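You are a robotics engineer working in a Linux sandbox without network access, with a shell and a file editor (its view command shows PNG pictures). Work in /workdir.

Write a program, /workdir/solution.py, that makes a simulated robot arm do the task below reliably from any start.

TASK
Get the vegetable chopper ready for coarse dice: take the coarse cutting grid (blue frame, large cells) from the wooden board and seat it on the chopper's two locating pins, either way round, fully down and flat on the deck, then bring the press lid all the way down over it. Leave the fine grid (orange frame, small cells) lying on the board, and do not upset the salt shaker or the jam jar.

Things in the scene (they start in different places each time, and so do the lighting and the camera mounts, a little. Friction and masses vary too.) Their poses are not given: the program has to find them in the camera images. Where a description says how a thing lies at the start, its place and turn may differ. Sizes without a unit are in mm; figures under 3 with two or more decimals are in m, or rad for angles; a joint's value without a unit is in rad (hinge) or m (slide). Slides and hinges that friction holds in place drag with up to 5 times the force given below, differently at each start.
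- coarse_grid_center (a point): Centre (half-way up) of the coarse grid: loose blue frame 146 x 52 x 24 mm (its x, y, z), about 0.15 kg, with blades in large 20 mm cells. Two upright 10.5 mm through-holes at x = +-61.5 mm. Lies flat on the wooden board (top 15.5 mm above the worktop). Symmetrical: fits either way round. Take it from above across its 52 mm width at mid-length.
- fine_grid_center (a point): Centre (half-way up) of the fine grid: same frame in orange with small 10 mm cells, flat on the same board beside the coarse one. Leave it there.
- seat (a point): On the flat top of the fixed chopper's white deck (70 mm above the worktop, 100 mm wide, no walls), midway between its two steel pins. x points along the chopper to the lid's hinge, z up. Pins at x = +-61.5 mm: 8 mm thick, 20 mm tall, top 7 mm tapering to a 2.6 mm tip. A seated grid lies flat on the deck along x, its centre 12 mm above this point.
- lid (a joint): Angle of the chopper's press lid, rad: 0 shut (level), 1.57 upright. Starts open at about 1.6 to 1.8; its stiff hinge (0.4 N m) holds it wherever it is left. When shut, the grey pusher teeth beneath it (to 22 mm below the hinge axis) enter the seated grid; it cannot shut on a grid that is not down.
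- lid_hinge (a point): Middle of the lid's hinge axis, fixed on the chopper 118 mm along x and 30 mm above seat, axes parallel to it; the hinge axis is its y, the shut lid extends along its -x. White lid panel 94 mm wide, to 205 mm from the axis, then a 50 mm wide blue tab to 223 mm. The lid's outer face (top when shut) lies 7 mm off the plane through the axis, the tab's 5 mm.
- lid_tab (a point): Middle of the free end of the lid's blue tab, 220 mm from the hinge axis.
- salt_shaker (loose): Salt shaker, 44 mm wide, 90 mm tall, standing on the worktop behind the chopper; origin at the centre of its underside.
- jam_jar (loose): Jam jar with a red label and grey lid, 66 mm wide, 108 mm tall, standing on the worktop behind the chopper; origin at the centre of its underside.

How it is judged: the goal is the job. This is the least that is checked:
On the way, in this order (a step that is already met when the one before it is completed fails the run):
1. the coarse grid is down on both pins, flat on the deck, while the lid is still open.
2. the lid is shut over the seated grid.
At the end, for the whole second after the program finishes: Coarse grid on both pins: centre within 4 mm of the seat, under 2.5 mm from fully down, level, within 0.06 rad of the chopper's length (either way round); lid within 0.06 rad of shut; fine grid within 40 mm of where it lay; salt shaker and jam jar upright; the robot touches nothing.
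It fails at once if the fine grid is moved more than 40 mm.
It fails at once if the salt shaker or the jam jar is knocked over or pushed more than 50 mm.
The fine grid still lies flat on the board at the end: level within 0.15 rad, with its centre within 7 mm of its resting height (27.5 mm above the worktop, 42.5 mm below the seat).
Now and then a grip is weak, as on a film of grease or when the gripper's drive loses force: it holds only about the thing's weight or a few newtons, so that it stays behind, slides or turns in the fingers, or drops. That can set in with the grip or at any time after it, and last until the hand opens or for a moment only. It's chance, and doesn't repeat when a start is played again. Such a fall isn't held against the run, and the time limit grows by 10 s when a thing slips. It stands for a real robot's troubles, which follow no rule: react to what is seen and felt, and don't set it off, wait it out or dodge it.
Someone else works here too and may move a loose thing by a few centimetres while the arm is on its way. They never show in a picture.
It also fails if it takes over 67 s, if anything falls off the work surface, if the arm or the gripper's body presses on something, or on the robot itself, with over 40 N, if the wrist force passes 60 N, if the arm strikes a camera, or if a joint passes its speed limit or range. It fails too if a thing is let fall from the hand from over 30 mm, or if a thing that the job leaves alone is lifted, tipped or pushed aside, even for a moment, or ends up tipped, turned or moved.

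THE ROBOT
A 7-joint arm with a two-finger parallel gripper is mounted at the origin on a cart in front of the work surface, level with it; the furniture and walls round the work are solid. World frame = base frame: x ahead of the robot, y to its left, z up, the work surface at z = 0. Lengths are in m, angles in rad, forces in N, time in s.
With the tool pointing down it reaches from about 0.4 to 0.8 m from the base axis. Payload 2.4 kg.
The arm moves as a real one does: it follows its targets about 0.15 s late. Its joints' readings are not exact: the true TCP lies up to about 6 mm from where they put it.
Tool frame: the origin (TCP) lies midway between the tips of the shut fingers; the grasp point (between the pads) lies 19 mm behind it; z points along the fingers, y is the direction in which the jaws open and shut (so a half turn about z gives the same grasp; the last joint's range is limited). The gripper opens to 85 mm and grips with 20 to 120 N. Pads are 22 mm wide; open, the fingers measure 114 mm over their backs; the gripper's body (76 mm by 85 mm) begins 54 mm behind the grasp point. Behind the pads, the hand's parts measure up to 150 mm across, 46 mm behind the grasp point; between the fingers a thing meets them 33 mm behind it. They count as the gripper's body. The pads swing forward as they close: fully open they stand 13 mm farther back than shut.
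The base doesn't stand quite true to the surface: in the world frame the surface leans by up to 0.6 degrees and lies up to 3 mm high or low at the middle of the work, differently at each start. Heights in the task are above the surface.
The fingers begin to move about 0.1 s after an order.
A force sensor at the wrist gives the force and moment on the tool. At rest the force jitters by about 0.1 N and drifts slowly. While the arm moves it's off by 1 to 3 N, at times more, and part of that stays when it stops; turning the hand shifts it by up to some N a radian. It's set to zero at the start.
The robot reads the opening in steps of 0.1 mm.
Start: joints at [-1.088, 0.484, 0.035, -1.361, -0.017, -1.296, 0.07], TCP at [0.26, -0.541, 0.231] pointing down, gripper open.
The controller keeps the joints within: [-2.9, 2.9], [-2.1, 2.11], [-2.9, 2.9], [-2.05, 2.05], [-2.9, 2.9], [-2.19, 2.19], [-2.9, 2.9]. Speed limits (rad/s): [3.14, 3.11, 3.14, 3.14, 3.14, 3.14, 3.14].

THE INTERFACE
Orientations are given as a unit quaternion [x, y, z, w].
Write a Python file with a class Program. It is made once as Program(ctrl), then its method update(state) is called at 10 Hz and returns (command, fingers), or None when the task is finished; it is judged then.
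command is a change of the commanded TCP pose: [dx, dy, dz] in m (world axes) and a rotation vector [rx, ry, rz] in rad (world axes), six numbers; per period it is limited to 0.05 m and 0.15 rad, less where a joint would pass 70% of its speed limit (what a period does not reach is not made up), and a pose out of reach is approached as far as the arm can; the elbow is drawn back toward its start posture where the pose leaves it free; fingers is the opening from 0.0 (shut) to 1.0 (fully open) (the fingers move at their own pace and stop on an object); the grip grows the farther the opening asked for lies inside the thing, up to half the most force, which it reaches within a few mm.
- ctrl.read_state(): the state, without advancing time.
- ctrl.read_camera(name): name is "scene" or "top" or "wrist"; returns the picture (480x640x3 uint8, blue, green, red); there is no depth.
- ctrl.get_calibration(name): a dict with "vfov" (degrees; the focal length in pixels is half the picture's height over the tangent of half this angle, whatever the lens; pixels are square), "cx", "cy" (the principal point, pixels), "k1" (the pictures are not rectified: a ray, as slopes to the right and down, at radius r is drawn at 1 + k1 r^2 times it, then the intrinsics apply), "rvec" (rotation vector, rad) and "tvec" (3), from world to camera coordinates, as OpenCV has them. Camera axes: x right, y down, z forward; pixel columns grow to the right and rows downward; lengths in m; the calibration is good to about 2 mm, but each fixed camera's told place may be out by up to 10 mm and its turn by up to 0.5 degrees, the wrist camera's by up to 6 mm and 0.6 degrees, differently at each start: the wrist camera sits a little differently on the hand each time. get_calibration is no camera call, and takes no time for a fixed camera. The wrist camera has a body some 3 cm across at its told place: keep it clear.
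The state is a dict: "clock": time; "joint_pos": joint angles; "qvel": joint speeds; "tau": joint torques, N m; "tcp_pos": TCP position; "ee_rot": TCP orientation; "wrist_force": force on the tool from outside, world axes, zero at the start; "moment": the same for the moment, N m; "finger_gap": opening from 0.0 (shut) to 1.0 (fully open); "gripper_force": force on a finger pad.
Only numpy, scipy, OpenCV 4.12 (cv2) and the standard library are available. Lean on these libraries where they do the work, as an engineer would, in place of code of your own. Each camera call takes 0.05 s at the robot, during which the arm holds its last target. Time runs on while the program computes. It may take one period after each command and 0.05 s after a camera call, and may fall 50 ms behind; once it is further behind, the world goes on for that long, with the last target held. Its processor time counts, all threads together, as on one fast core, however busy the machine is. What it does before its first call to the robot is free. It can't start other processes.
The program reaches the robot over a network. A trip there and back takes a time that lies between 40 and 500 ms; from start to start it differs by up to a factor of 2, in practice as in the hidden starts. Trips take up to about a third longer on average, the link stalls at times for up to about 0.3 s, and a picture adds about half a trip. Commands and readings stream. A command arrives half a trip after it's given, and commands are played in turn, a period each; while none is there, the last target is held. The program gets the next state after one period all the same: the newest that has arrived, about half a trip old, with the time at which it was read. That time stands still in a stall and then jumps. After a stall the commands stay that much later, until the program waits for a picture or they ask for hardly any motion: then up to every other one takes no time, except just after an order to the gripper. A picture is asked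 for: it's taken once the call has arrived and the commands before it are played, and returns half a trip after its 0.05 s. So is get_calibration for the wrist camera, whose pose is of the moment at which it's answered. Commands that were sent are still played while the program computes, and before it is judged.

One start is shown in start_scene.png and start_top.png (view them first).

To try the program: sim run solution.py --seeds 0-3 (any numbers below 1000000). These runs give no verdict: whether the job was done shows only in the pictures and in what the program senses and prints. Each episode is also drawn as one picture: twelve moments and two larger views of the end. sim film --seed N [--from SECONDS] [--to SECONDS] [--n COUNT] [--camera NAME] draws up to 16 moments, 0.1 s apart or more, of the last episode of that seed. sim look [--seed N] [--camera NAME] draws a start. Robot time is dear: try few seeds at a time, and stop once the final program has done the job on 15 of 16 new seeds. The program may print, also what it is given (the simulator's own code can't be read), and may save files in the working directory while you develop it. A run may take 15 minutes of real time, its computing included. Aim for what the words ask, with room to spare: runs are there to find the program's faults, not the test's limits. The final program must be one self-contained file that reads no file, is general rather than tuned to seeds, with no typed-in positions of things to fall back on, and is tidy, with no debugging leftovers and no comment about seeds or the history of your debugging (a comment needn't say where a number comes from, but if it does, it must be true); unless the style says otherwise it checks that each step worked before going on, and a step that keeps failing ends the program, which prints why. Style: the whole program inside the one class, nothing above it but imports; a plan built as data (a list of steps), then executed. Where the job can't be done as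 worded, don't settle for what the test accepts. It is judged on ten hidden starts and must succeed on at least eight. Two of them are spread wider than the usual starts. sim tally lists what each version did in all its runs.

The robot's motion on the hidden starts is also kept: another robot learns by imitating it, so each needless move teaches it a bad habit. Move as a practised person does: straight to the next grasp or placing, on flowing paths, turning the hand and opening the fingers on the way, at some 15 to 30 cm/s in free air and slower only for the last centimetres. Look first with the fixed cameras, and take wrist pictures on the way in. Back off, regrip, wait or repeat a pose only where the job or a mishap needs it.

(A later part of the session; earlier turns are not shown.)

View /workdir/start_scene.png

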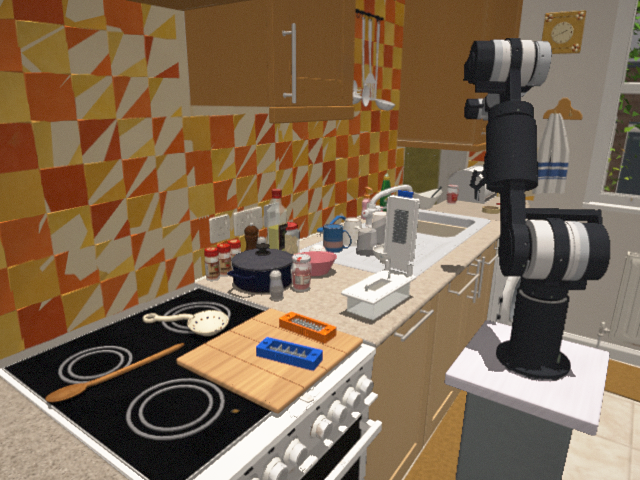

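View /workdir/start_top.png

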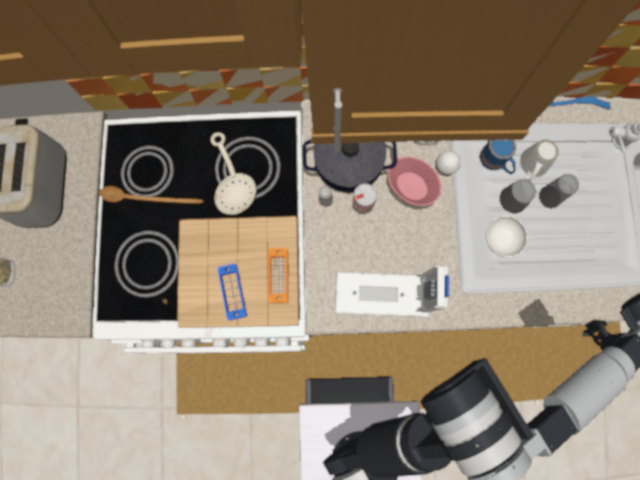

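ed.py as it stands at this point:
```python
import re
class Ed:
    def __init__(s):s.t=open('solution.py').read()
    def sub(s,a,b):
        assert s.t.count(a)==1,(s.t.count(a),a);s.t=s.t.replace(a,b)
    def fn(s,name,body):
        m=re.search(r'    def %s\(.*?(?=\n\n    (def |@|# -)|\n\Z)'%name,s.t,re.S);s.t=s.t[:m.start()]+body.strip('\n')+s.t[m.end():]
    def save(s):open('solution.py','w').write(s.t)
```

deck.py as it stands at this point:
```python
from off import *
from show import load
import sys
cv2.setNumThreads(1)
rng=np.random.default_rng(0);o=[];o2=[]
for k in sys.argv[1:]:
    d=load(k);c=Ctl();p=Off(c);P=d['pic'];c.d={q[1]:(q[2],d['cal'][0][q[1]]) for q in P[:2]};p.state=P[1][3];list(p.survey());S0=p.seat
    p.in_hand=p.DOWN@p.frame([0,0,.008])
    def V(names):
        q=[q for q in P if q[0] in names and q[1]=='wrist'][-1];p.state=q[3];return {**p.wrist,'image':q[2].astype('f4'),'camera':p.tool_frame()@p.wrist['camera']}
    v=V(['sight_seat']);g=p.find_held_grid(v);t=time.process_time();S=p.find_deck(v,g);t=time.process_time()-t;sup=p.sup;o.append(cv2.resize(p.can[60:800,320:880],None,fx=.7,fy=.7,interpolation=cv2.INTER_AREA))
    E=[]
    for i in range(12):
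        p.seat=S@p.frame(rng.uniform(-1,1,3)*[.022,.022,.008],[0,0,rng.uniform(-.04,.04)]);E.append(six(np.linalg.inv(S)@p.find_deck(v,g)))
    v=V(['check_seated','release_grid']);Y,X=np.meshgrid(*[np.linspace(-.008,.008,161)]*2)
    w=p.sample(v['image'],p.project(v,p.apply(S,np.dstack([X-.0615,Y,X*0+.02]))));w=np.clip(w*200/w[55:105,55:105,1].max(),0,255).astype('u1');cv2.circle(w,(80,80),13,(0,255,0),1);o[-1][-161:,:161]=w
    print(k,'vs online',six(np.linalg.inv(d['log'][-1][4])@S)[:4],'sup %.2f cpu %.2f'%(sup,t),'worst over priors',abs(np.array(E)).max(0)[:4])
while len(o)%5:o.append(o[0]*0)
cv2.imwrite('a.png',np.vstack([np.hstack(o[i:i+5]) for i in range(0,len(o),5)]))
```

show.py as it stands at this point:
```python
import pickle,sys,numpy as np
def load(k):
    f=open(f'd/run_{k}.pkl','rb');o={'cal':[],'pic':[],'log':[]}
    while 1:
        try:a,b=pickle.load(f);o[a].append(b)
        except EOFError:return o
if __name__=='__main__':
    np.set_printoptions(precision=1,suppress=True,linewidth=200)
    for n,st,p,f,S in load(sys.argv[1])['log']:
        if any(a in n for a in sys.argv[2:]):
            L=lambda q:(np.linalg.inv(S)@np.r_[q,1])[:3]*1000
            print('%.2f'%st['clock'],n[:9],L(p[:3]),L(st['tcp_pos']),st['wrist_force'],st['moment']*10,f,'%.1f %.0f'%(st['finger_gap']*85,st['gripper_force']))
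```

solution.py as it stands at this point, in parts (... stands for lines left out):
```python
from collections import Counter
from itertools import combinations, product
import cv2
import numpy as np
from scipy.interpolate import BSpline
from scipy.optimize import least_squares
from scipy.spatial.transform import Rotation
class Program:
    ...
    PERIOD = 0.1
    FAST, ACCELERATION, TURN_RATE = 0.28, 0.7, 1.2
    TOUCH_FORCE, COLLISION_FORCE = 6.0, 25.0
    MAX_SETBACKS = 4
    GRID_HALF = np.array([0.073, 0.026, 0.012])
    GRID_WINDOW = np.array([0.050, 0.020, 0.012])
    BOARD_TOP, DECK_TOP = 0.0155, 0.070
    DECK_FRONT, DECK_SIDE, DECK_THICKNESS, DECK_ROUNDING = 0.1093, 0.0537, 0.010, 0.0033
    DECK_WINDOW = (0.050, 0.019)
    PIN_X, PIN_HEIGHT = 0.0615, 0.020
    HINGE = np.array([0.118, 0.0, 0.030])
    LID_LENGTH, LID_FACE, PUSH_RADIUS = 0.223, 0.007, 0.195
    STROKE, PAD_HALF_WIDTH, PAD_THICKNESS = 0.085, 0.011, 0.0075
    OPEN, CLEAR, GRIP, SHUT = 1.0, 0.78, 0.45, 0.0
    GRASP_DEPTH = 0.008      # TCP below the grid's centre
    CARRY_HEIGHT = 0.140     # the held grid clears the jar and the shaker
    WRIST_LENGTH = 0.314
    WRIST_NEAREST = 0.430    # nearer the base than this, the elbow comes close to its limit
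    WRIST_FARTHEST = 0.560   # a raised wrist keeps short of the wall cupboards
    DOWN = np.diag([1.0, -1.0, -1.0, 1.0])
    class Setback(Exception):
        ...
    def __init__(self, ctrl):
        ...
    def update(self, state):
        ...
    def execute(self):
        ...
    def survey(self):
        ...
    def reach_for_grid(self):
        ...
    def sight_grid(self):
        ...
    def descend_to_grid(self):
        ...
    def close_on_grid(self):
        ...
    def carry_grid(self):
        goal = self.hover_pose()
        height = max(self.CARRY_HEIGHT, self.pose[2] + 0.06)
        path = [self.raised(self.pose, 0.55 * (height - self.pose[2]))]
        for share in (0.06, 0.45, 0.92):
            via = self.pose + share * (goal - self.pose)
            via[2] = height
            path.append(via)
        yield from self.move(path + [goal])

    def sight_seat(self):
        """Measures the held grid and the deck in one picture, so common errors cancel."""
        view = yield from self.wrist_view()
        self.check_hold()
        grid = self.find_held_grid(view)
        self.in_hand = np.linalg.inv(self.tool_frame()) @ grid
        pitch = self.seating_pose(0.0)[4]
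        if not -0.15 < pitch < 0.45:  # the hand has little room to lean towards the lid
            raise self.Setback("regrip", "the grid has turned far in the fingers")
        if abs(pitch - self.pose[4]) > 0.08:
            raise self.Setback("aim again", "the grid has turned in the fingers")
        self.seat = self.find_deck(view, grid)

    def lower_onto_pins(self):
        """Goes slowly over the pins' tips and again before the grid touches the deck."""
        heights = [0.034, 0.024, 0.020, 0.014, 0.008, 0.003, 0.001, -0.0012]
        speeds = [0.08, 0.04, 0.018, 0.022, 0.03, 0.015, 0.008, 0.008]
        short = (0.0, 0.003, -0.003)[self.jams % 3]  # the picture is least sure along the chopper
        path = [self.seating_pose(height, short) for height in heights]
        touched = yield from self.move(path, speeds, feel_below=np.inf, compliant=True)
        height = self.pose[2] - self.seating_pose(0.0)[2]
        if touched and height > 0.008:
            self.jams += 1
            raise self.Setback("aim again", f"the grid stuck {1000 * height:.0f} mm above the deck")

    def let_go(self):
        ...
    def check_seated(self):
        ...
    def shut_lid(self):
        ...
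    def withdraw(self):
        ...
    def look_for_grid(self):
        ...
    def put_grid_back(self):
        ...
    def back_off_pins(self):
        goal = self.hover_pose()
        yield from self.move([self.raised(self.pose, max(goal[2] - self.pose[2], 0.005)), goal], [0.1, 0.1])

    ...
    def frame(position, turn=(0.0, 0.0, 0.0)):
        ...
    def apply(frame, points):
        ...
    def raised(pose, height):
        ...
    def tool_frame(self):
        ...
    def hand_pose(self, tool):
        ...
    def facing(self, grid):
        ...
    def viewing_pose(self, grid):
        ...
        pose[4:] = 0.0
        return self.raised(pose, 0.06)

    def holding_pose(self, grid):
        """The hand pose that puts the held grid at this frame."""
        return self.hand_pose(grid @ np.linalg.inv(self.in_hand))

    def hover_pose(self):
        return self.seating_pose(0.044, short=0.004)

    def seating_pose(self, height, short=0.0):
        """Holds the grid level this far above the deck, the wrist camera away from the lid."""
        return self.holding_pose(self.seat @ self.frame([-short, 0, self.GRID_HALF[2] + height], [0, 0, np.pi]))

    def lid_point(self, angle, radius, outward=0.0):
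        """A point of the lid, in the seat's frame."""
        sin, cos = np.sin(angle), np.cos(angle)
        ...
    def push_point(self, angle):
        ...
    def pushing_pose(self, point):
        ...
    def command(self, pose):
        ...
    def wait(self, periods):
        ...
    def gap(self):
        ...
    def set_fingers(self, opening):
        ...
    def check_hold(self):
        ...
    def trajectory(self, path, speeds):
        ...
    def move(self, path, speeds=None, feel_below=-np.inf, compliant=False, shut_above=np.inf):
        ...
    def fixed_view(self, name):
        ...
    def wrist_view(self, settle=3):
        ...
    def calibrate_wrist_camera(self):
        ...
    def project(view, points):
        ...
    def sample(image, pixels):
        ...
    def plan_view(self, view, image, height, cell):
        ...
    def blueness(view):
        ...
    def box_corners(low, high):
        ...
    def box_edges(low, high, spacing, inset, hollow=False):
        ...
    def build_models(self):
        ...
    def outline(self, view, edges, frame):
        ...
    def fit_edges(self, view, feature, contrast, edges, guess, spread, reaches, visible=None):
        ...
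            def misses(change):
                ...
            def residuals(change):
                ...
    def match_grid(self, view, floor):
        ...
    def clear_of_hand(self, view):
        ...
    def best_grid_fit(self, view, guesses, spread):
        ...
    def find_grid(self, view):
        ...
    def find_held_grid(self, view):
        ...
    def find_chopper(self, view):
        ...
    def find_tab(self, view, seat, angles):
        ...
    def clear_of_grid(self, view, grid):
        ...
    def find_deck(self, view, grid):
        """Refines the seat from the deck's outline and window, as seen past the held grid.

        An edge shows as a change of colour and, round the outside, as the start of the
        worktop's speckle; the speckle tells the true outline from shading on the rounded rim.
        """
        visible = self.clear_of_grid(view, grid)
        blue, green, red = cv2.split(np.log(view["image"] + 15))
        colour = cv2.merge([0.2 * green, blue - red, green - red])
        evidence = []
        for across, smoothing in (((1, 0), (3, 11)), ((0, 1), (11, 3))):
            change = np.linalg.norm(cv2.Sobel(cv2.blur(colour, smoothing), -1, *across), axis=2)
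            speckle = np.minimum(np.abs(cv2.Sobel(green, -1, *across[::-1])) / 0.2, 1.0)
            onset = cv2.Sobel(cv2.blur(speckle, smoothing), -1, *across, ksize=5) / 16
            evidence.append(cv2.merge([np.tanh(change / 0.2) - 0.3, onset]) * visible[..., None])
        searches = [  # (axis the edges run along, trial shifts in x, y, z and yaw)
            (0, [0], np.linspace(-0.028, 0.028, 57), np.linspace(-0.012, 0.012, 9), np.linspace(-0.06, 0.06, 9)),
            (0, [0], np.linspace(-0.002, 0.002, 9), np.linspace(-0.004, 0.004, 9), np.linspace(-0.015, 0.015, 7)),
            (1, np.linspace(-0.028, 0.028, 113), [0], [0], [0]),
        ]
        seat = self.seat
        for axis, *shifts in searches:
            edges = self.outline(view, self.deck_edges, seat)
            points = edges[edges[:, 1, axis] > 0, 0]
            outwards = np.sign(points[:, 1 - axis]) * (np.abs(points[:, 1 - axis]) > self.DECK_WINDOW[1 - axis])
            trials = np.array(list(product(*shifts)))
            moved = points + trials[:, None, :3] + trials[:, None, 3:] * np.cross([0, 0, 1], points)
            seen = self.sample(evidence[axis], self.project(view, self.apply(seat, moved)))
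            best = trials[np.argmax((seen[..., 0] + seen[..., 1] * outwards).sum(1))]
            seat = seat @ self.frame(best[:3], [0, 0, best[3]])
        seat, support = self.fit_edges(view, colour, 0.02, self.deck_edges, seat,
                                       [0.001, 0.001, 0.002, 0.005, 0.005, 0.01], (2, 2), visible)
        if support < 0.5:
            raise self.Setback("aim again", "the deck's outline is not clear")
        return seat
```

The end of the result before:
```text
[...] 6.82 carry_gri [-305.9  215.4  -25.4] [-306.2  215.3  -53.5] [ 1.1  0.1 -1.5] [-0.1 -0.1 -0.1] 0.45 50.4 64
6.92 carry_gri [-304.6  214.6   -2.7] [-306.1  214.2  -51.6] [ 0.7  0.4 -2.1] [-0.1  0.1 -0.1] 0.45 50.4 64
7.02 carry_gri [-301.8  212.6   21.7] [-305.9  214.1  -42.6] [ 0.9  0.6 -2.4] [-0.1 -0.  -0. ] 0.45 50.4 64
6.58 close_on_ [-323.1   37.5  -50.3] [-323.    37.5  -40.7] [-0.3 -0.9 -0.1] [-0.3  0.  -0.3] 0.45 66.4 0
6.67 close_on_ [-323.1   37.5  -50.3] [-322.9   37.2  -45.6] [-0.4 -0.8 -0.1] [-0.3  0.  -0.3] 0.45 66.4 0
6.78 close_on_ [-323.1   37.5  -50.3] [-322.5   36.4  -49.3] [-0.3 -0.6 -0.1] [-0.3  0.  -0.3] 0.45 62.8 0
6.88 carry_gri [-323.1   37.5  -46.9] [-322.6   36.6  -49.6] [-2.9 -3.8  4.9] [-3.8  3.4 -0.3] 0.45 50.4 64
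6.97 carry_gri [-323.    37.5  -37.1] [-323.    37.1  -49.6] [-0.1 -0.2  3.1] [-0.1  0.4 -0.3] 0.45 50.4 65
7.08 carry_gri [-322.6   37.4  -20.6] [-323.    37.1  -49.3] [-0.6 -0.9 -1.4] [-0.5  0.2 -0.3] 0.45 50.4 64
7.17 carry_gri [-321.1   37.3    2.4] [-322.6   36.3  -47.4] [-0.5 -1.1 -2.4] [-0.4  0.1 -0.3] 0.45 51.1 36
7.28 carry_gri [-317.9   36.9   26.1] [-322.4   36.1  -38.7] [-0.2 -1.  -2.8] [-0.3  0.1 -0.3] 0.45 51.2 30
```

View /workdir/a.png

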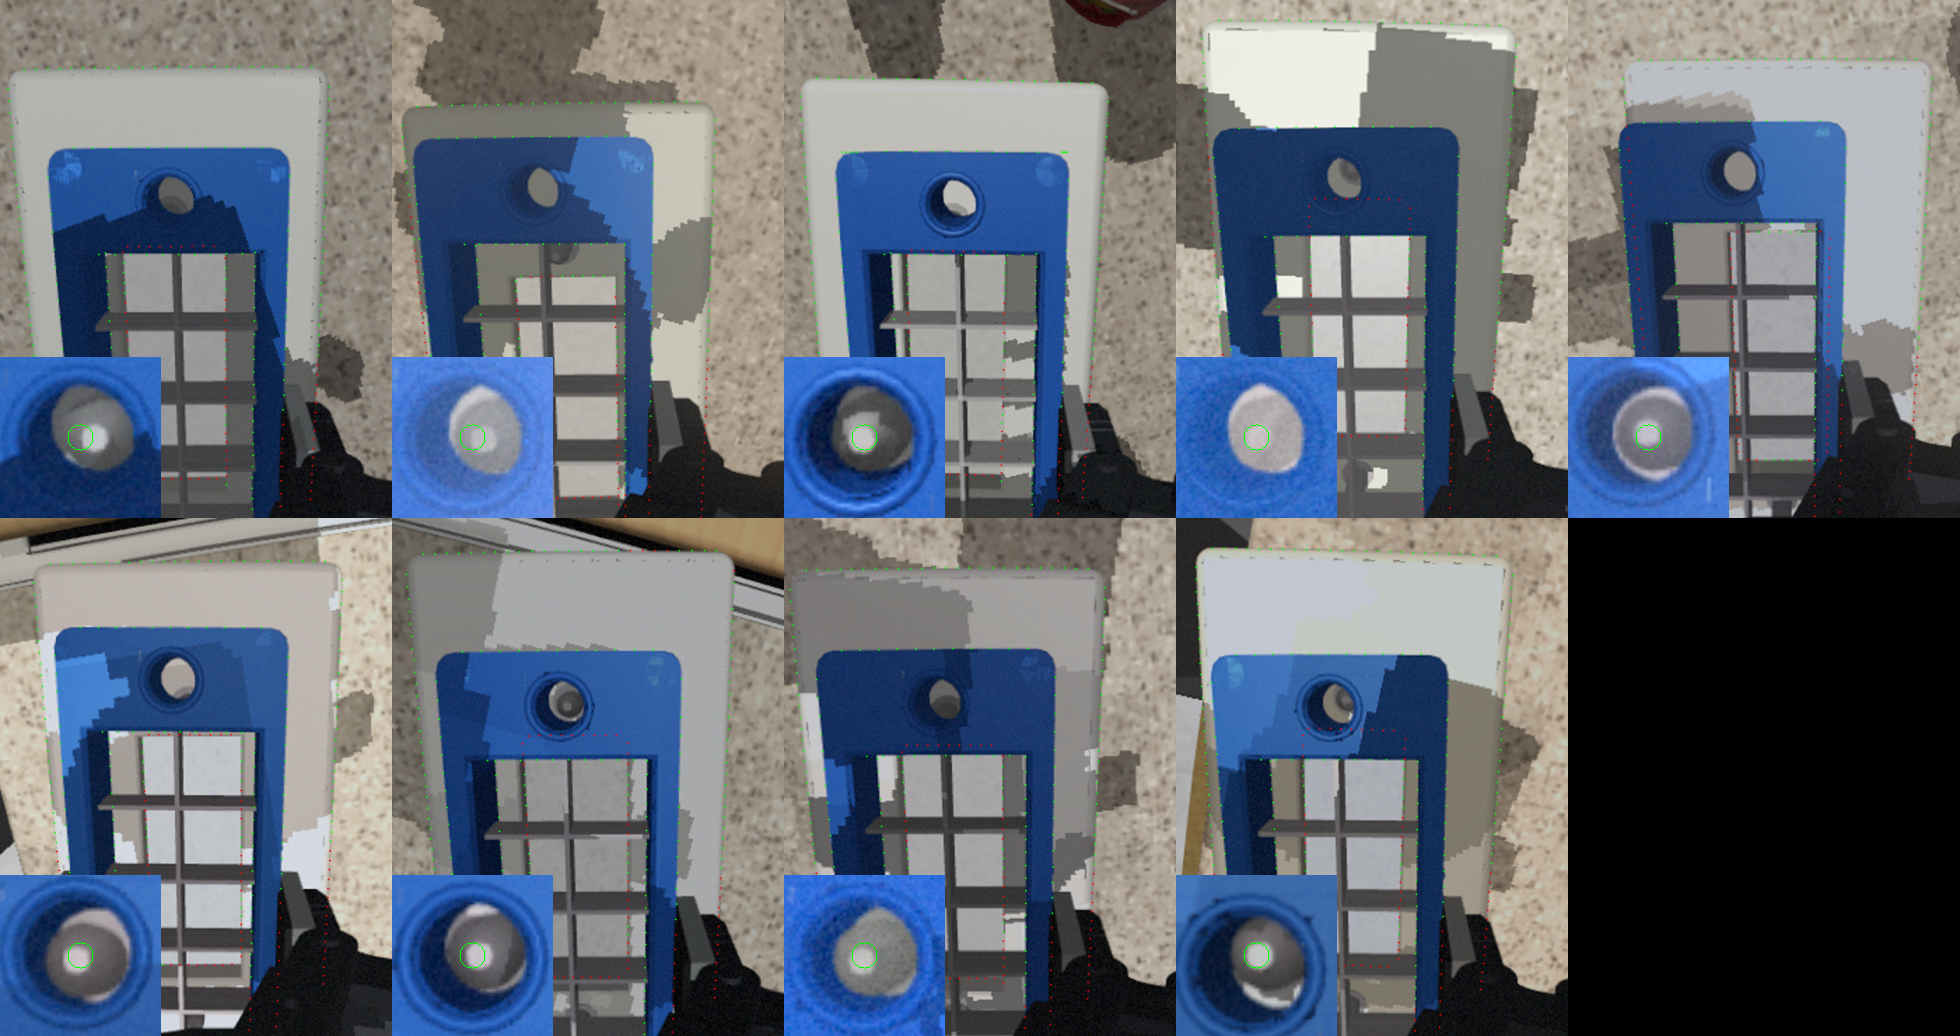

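```bash
cd /workdir; cat > e3.py <<'E'
from ed import Ed
e=Ed()
e.sub('''trial shifts in x, y, z and yaw)
''','''trial shifts in x, y, z and yaw)
            (1, np.linspace(-0.028, 0.028, 57), [0], [0], np.linspace(-0.045, 0.045, 7)),
''')
e.sub('''        self.seat = self.find_deck(view, grid)
''','''        expected, self.seat = self.seat, self.find_deck(view, grid)
        if np.abs((np.linalg.inv(expected) @ self.seat)[1:3, 3]).max() > 0.016:
            raise self.Setback("aim again", "the deck was seen from too far off its middle")
''')
e.fn("hover_pose",'''
    def hover_pose(self):
        """Above the pins, a little to the side, so that the camera sees the deck on both sides of the grid."""
        return self.seating_pose(0.044, short=0.004, aside=-0.3 * self.wrist["camera"][1, 3])
'''.replace("-0.3 *","0.3 *"))
e.fn("seating_pose",'''
    def seating_pose(self, height, short=0.0, aside=0.0):
        """Holds the grid level this far above the deck, the wrist camera away from the lid."""
        return self.holding_pose(self.seat @ self.frame([-short, aside, self.GRID_HALF[2] + height], [0, 0, np.pi]))
''')
e.save()
E
python3 e3.py; OMP_NUM_THREADS=1 python3 deck.py 892879 874566 964854 810939 881760 859384 524706 573103 788574; python3 show.py 524706 carry sight_seat
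cat > inj.py <<'E'

Logged=Program
class Program(Logged):
    n=0;done=0
    def update(s,st):
        r=super().update(st)
        if r is None:return r
        k=int(abs(s.cal['top']['tvec'][0])*1e7);step,at,dur,gap=CASES[k]
        if s.cur()==step or s.n>=at:s.n+=1
        if at<=s.n<at+dur:
            if s.n==at:print('  inject',step,st['clock'])
            return r[0],max(r[1],gap/85)
        return r
E
(cat solution.py hook.py inj.py; echo "CASES={892879:('carry_grid',1,5,55),874566:('carry_grid',13,3,53.5),810939:('carry_grid',25,3,53.5),881760:('sight_seat',1,3,53.5)}") > dev.py; sim run dev.py --seeds 0,1,3,4
```

```text
892879 vs online [-0.06  0.08  0.9  -0.04] sup 0.99 cpu 0.12 worst over priors [0.02 0.11 0.06 0.05]
874566 vs online [-0.1   0.11  1.02  0.01] sup 1.00 cpu 0.09 worst over priors [0.02 0.02 0.26 0.02]
964854 vs online [-0.01  0.15  1.01  0.  ] sup 0.98 cpu 0.09 worst over priors [0.04 0.05 0.25 0.05]
810939 vs online [-0.05  0.01  0.02  0.01] sup 1.00 cpu 0.09 worst over priors [0.06 0.02 0.07 0.03]
881760 vs online [-0.89  1.43 -6.18  0.03] sup 0.96 cpu 0.09 worst over priors [1.12 1.68 7.42 0.11]
859384 vs online [ 0.04 -0.05 -0.07 -0.03] sup 0.89 cpu 0.09 worst over priors [0.04 0.07 0.14 0.04]
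524706 vs online [-0.    0.07  0.13 -0.02] sup 0.93 cpu 0.10 worst over priors [0.04 0.05 0.19 0.05]
573103 vs online [-0.06  0.02 -0.03 -0.05] sup 0.99 cpu 0.10 worst over priors [0.06 0.03 0.04 0.04]
788574 vs online [-2.95 -0.03 -0.17  0.07] sup 0.96 cpu 0.09 worst over priors [0.05 0.05 0.08 0.03]
6.88 carry_gri [-323.1   37.5  -46.9] [-322.6   36.6  -49.6] [-2.9 -3.8  4.9] [-3.8  3.4 -0.3] 0.45 50.4 64
6.97 carry_gri [-323.    37.5  -37.1] [-323.    37.1  -49.6] [-0.1 -0.2  3.1] [-0.1  0.4 -0.3] 0.45 50.4 65
7.08 carry_gri [-322.6   37.4  -20.6] [-323.    37.1  -49.3] [-0.6 -0.9 -1.4] [-0.5  0.2 -0.3] 0.45 50.4 64
7.17 carry_gri [-321.1   37.3    2.4] [-322.6   36.3  -47.4] [-0.5 -1.1 -2.4] [-0.4  0.1 -0.3] 0.45 51.1 36
7.28 carry_gri [-317.9   36.9   26.1] [-322.4   36.1  -38.7] [-0.2 -1.  -2.8] [-0.3  0.1 -0.3] 0.45 51.2 30
7.38 carry_gri [-313.5   36.4   43. ] [-322.1   36.7  -22.6] [-0.2 -0.5 -2.5] [-0.3  0.1 -0.3] 0.45 51.2 30
7.47 carry_gri [-306.    35.5   54.3] [-321.    37.1   -1.3] [ 0.4 -1.3 -2.6] [-0.2 -0.  -0.3] 0.45 51.2 30
7.58 carry_gri [-291.1   33.7   63.1] [-318.7   37.3   23.1] [-0.7 -1.5 -1.3] [-0.1  0.1 -0.3] 0.45 51.2 30
7.67 carry_gri [-268.    31.    68.5] [-315.5   36.9   39.8] [ 0.1 -0.3 -1.5] [ 0.1  0.1 -0.2] 0.45 51.2 30
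7.78 carry_gri [-241.1   27.9   70. ] [-307.9   35.7   52.5] [-0.9 -0.5 -1.9] [-0.1  0.8 -0.3] 0.45 51.2 30
7.88 carry_gri [-214.1   24.7   70. ] [-292.3   35.    62.7] [-0.4  0.1 -0.6] [ 0.7 -0.  -0.2] 0.45 51.2 30
7.98 carry_gri [-187.1   21.5   70. ] [-269.6   32.1   67.9] [-0.5 -0.6 -1.8] [ 0.3  0.  -0.3] 0.45 51.2 30
8.08 carry_gri [-160.1   18.3   70. ] [-242.6   28.1   70. ] [-0.5 -1.7 -2.4] [-0.4  0.2 -0.3] 0.45 51.2 30
8.18 carry_gri [-133.2   15.2   70. ] [-216.4   25.2   70.4] [-0.4 -0.8 -1.7] [-0.3  0.  -0.3] 0.45 51.2 30
8.28 carry_gri [-106.2   12.    70. ] [-190.8   22.2   70.5] [-0.9 -0.6 -2.3] [-0.1  0.1 -0.3] 0.45 51.2 30
8.38 carry_gri [-79.2   8.8  69.3] [-164.2   19.1   70.5] [-1.5 -1.3 -1.7] [-0.3  0.1 -0.3] 0.45 51.2 30
8.48 carry_gri [-52.4   5.7  66.5] [-137.2   15.8   70.5] [-0.6 -0.7 -1.5] [-0.3  0.  -0.3] 0.45 51.2 30
8.58 carry_gri [-30.1   3.1  61.4] [-110.3   12.6   70.4] [-0.5 -0.5 -1.3] [-0.3  0.1 -0.4] 0.45 51.2 30
8.67 carry_gri [-14.9   1.3  55.3] [-87.9  10.   69.9] [-0.3 -1.  -1.7] [-0.3  0.2 -0.3] 0.45 51.2 30
8.78 carry_gri [-6.6  0.3 50.1] [-59.3   7.   68.5] [-0.2 -1.3 -0.6] [-0.6  0.1 -0.3] 0.45 51.2 30
8.88 carry_gri [-4.  0. 48.] [-34.4   3.9  64. ] [-0.9 -1.2 -1.6] [-1.   0.  -0.4] 0.45 51.2 30
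8.98 sight_sea [-4.  0. 48.] [-18.    1.7  58.1] [-0.3 -1.3 -1.6] [-0.9  0.1 -0.3] 0.45 51.2 30
9.07 sight_sea [-4.  0. 48.] [-9.4  0.4 52.9] [-0.1 -1.6 -2.1] [-0.9  0.1 -0.3] 0.45 51.2 30
9.18 sight_sea [-4.  0. 48.] [-5.3 -0.2 49.5] [-0.5 -1.5 -2.1] [-0.6  0.2 -0.4] 0.45 51.2 30
seed 0: ran (24.62 s, 0.87 s of it while the program computed)
  peaks (forces smoothed over 0.04 s; joint_speed as a share of its limit): {'wrist_N': 24.42, 'joint_speed': 0.51}
  printed:
      0.0 survey other [-4.   2.7 -3.5  0.  -0.  -0. ] 0.72 
    id 892879
      5.6 sight_grid grid [456.7 384.8  27.9 151.6  -0.2  -0.5] 0.98 hand [   9.    -6.3  -60.7 -178.4   -0.3   -0.4]
      5.6 sight_grid grid [456.7 384.7  28.1 151.6  -0.   -0. ] 0.98 hand [   9.    -6.3  -60.5 -178.4   -0.1    0.1]
      inject carry_grid 7.2583
    8.0 s, carry_grid: the grid slipped out of the fingers; fetch again.
      9.2 sight_grid grid [457.4 385.   28.2 151.5  -0.4  -0.8] 0.99 hand [   9.2    8.5 -103.7  171.1   -0.4   -0.8]
      9.2 sight_grid grid [457.5 384.9  28.9 151.5  -0.   -0. ] 0.98 hand [   9.3    8.5 -103.   171.1   -0.    -0. ]
      14.3 sight_seat grid [478.6 -60.5 126.2  70.4   0.3   0.3] 0.88 hand [-0.3  0.1  7.6  0.2  0.3  0.3]
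      14.3 sight_seat deck [ 465.3  -64.8   69.2 -109.7    0.1   -0.2] 1.00 change [ 5.1 -7.4 -0.8  0.1  0.1 -0.2] lid 1.62
      16.8 check_seated grid [465.1 -64.7  81.1  70.5   0.3   0.8] 0.89 seat [  -0.1   -0.2   11.8 -179.9    0.3    0.6]
      tab 1.00 0.07
    The coarse grid is seated and the lid is shut.
seed 1: ran (27.49 s, 0.83 s of it while the program computed)
  peaks (forces smoothed over 0.04 s; joint_speed as a share of its limit): {'wrist_N': 28.04, 'joint_speed': 0.42}
  printed:
      0.0 survey other [-3.1 -3.1 -2.7  0.  -0.  -0. ] 0.79 
    id 874566
      5.2 sight_grid grid [510.7 317.   22.6  49.3   1.6   0.5] 0.87 hand [  2.3 -16.2 -66.1  -0.7   1.6   0.6]
      5.2 sight_grid grid [510.8 317.   24.   49.3   0.    0. ] 0.85 hand [  2.5 -16.2 -64.7  -0.7   0.1   0.1]
      inject carry_grid 7.95
    8.6 s, carry_grid: the grid slipped out of the fingers; fetch again.
      10.0 sight_grid grid [525.3  68.9   8.    2.4   0.9  -1.6] 0.84 hand [  19.5  -31.  -132.1  -90.     0.9   -1.6]
      10.0 sight_grid grid [525.1  68.9   7.8   2.6   0.   -0. ] 0.85 hand [  19.5  -30.8 -132.3  -89.8    0.     0. ]
      16.8 sight_seat grid [ 480.  -106.3  128.2  107.2    1.1    0.1] 0.92 hand [2.3 0.1 9.7 0.1 1.  0.1]
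      16.8 sight_seat deck [ 480.1 -130.6   67.4  -72.3    0.1   -0.2] 1.00 change [17.2 -2.1 -2.6  0.6  0.1 -0.2] lid 1.77
      19.4 check_seated grid [ 479.8 -130.4   79.4  107.9    0.2    0.7] 0.92 seat [  -0.3   -0.2   12.  -179.8    0.3    0.6]
      tab 0.99 0.07
    The coarse grid is seated and the lid is shut.
seed 3: ran (39.91 s, 0.92 s of it while the program computed)
  peaks (forces smoothed over 0.04 s; joint_speed as a share of its limit): {'wrist_N': 21.25, 'joint_speed': 0.41}; upsets: ['coarse_grid was moved 25 mm at 4.4 s']
  printed:
      0.0 survey other [-0.4  1.1 -4.2  0.1 -0.  -0. ] 0.61 
    id 810939
      5.7 sight_grid grid [494.6 459.3  20.3   1.9   0.4   0.7] 0.86 hand [  2.   28.5 -69.    1.9   0.6   0.7]
      5.7 sight_grid grid [494.6 459.2  20.7   1.8   0.    0. ] 0.87 hand [  2.   28.5 -68.6   1.9   0.1  -0. ]
      inject carry_grid 9.875
    11.0 s, sight_seat: the grid slipped out of the fingers; fetch again.
      12.2 sight_grid grid [509.   58.8  48.7  96.9  13.6   0.3] 1.00 hand [193.3  -3.5 -70.2   2.8  13.6   0.3]
      17.5 sight_seat grid [ 519.1 -126.6  116.9   94.7   16.3    0.5] 0.97 hand [-6.3  0.2 -2.3  0.5 16.4  0.5]
    17.5 s, sight_seat: the grid has turned far in the fingers; regrip.
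      24.3 sight_grid grid [493.8 460.1  21.2   1.8   0.3  -0.2] 0.97 hand [ 11.5   0.9 -60.4  -0.    0.4  -0.2]
      24.3 sight_grid grid [493.9 460.1  21.6   1.8   0.   -0. ] 0.97 hand [ 11.6   0.9 -60.   -0.    0.1   0. ]
      29.4 sight_seat grid [ 518.4 -121.   127.1   94.3   -0.2    0.1] 0.90 hand [ 0.5  0.   7.9  0.2 -0.2  0.2]
      29.4 sight_seat deck [ 510.3 -120.    63.5  -87.     0.     0. ] 1.00 change [-5.7 -3.8 -6.5 -1.2  0.   0. ] lid 1.72
      31.9 check_seated grid [ 509.9 -119.9   75.6   93.1    0.6    0.2] 0.90 seat [  -0.1   -0.3   12.1 -179.9    0.6    0.2]
      tab 1.00 0.06
    The coarse grid is seated and the lid is shut.
seed 4: ran (25.77 s, 0.99 s of it while the program computed)
  peaks (forces smoothed over 0.04 s; joint_speed as a share of its limit): {'wrist_N': 16.86, 'joint_speed': 0.28}
  printed:
      0.0 survey other [ 0.2  0.9  3.2  0.3 -0.  -0. ] 0.74 
    id 881760
      5.5 sight_grid grid [456.5 386.4  26.5  42.1   1.1  -0.2] 0.95 hand [ 12.9  -8.  -62.8   2.1   1.3  -0.1]
      5.5 sight_grid grid [456.5 386.3  27.2  41.9   0.   -0. ] 0.93 hand [ 12.9  -8.1 -62.1   2.    0.2   0.1]
      inject sight_seat 9.8583
      10.3 sight_seat grid [ 527.5 -118.8  120.9   75.5   -4.5   -0.2] 0.22 hand [ 4.6 -1.6  1.6  2.6 -4.4 -0.1]
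      10.3 sight_seat grid [ 526.1 -118.2  116.4   75.4   -4.8   -0.2] 0.22 hand [ 4.8 -0.1 -3.   2.5 -4.7 -0.1]
      10.3 sight_seat grid [ 527.4 -118.8  120.9   75.4   -4.8    0. ] 0.22 hand [ 4.6 -1.6  1.5  2.5 -4.8  0.1]
      10.3 sight_seat grid [ 526.1 -118.2  116.5   75.5   -4.6    0. ] 0.22 hand [ 4.8 -0.1 -2.9  2.6 -4.6  0.1]
      10.3 sight_seat grid [ 527.4 -118.8  120.9   75.5   -4.7   -0.3] 0.22 hand [ 4.6 -1.6  1.5  2.6 -4.6 -0.3]
      10.3 sight_seat grid [ 526.1 -118.2  116.4   75.5   -4.6   -0.3] 0.22 hand [ 4.8 -0.1 -2.9  2.6 -4.6 -0.3]
      10.3 sight_seat grid [ 527.5 -118.8  121.    75.6   -4.4    0.3] 0.22 hand [ 4.7 -1.7  1.6  2.7 -4.4  0.3]
      10.3 sight_seat grid [ 526.1 -118.2  116.6   75.5   -4.5    0.3] 0.22 hand [ 4.8 -0.2 -2.8  2.6 -4.5  0.3]
      10.3 sight_seat grid [ 525.8 -118.6  115.6   74.8   -7.    -0.4] 0.21 hand [ 4.3  0.1 -3.7  1.9 -7.  -0.4]
      10.3 sight_seat grid [ 525.7 -118.   114.9   75.4   -5.3   -0.6] 0.22 hand [ 4.8  0.3 -4.5  2.5 -5.2 -0.5]
      10.3 sight_seat grid [ 527.3 -118.7  120.5   75.5   -4.6    0.6] 0.22 hand [ 4.6 -1.5  1.1  2.6 -4.6  0.7]
      10.3 sight_seat grid [ 526.1 -118.1  116.7   75.6   -4.3    0.6] 0.22 hand [ 4.8 -0.2 -2.7  2.7 -4.2  0.7]
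      10.3 sight_seat grid [ 522.4 -117.4  114.    72.7  -23.9    0.1] 0.11 hand [  4.5   3.7  -5.4  -0.2 -23.8   0.2]
      10.3 sight_seat grid [ 524.6 -131.   122.2   71.8  -22.1    0.5] 0.09 hand [ -7.9  -2.5   2.8  -1.1 -22.    0.6]
    10.3 s, sight_seat: the grid is not where it was gripped; regrip.
    10.8 s, put_grid_back: the grid slipped out of the fingers; fetch again.
      12.1 sight_grid grid [ 527.5 -117.1   92.    81.9   -7.     1. ] 0.96 hand [ 18.6  -1.6 -51.8   9.9  -6.9   1. ]
      15.5 sight_seat grid [ 524.7 -123.2  127.2   73.1    1.3   -0. ] 0.90 hand [ 0.1 -0.   8.2  0.3  1.4  0. ]
      15.5 sight_seat deck [ 524.7 -133.2   70.  -106.7   -0.2    0.1] 0.99 change [ 5.7  7.7  0.   0.4 -0.2  0.1] lid 1.76
      17.8 check_seated grid [ 524.5 -132.7   83.2   73.5    1.3    0.5] 0.92 seat [  -0.4   -0.4   13.1 -179.8    1.1    0.6]
      tab 1.00 0.06
    The coarse grid is seated and the lid is shut.
seed 0 drawn, picture: /workdir/pics/film_20_0.png
seed 1 drawn, picture: /workdir/pics/film_20_1.png
seed 3 drawn, picture: /workdir/pics/film_20_3.png
seed 4 drawn, picture: /workdir/pics/film_20_4.png
4 run
```

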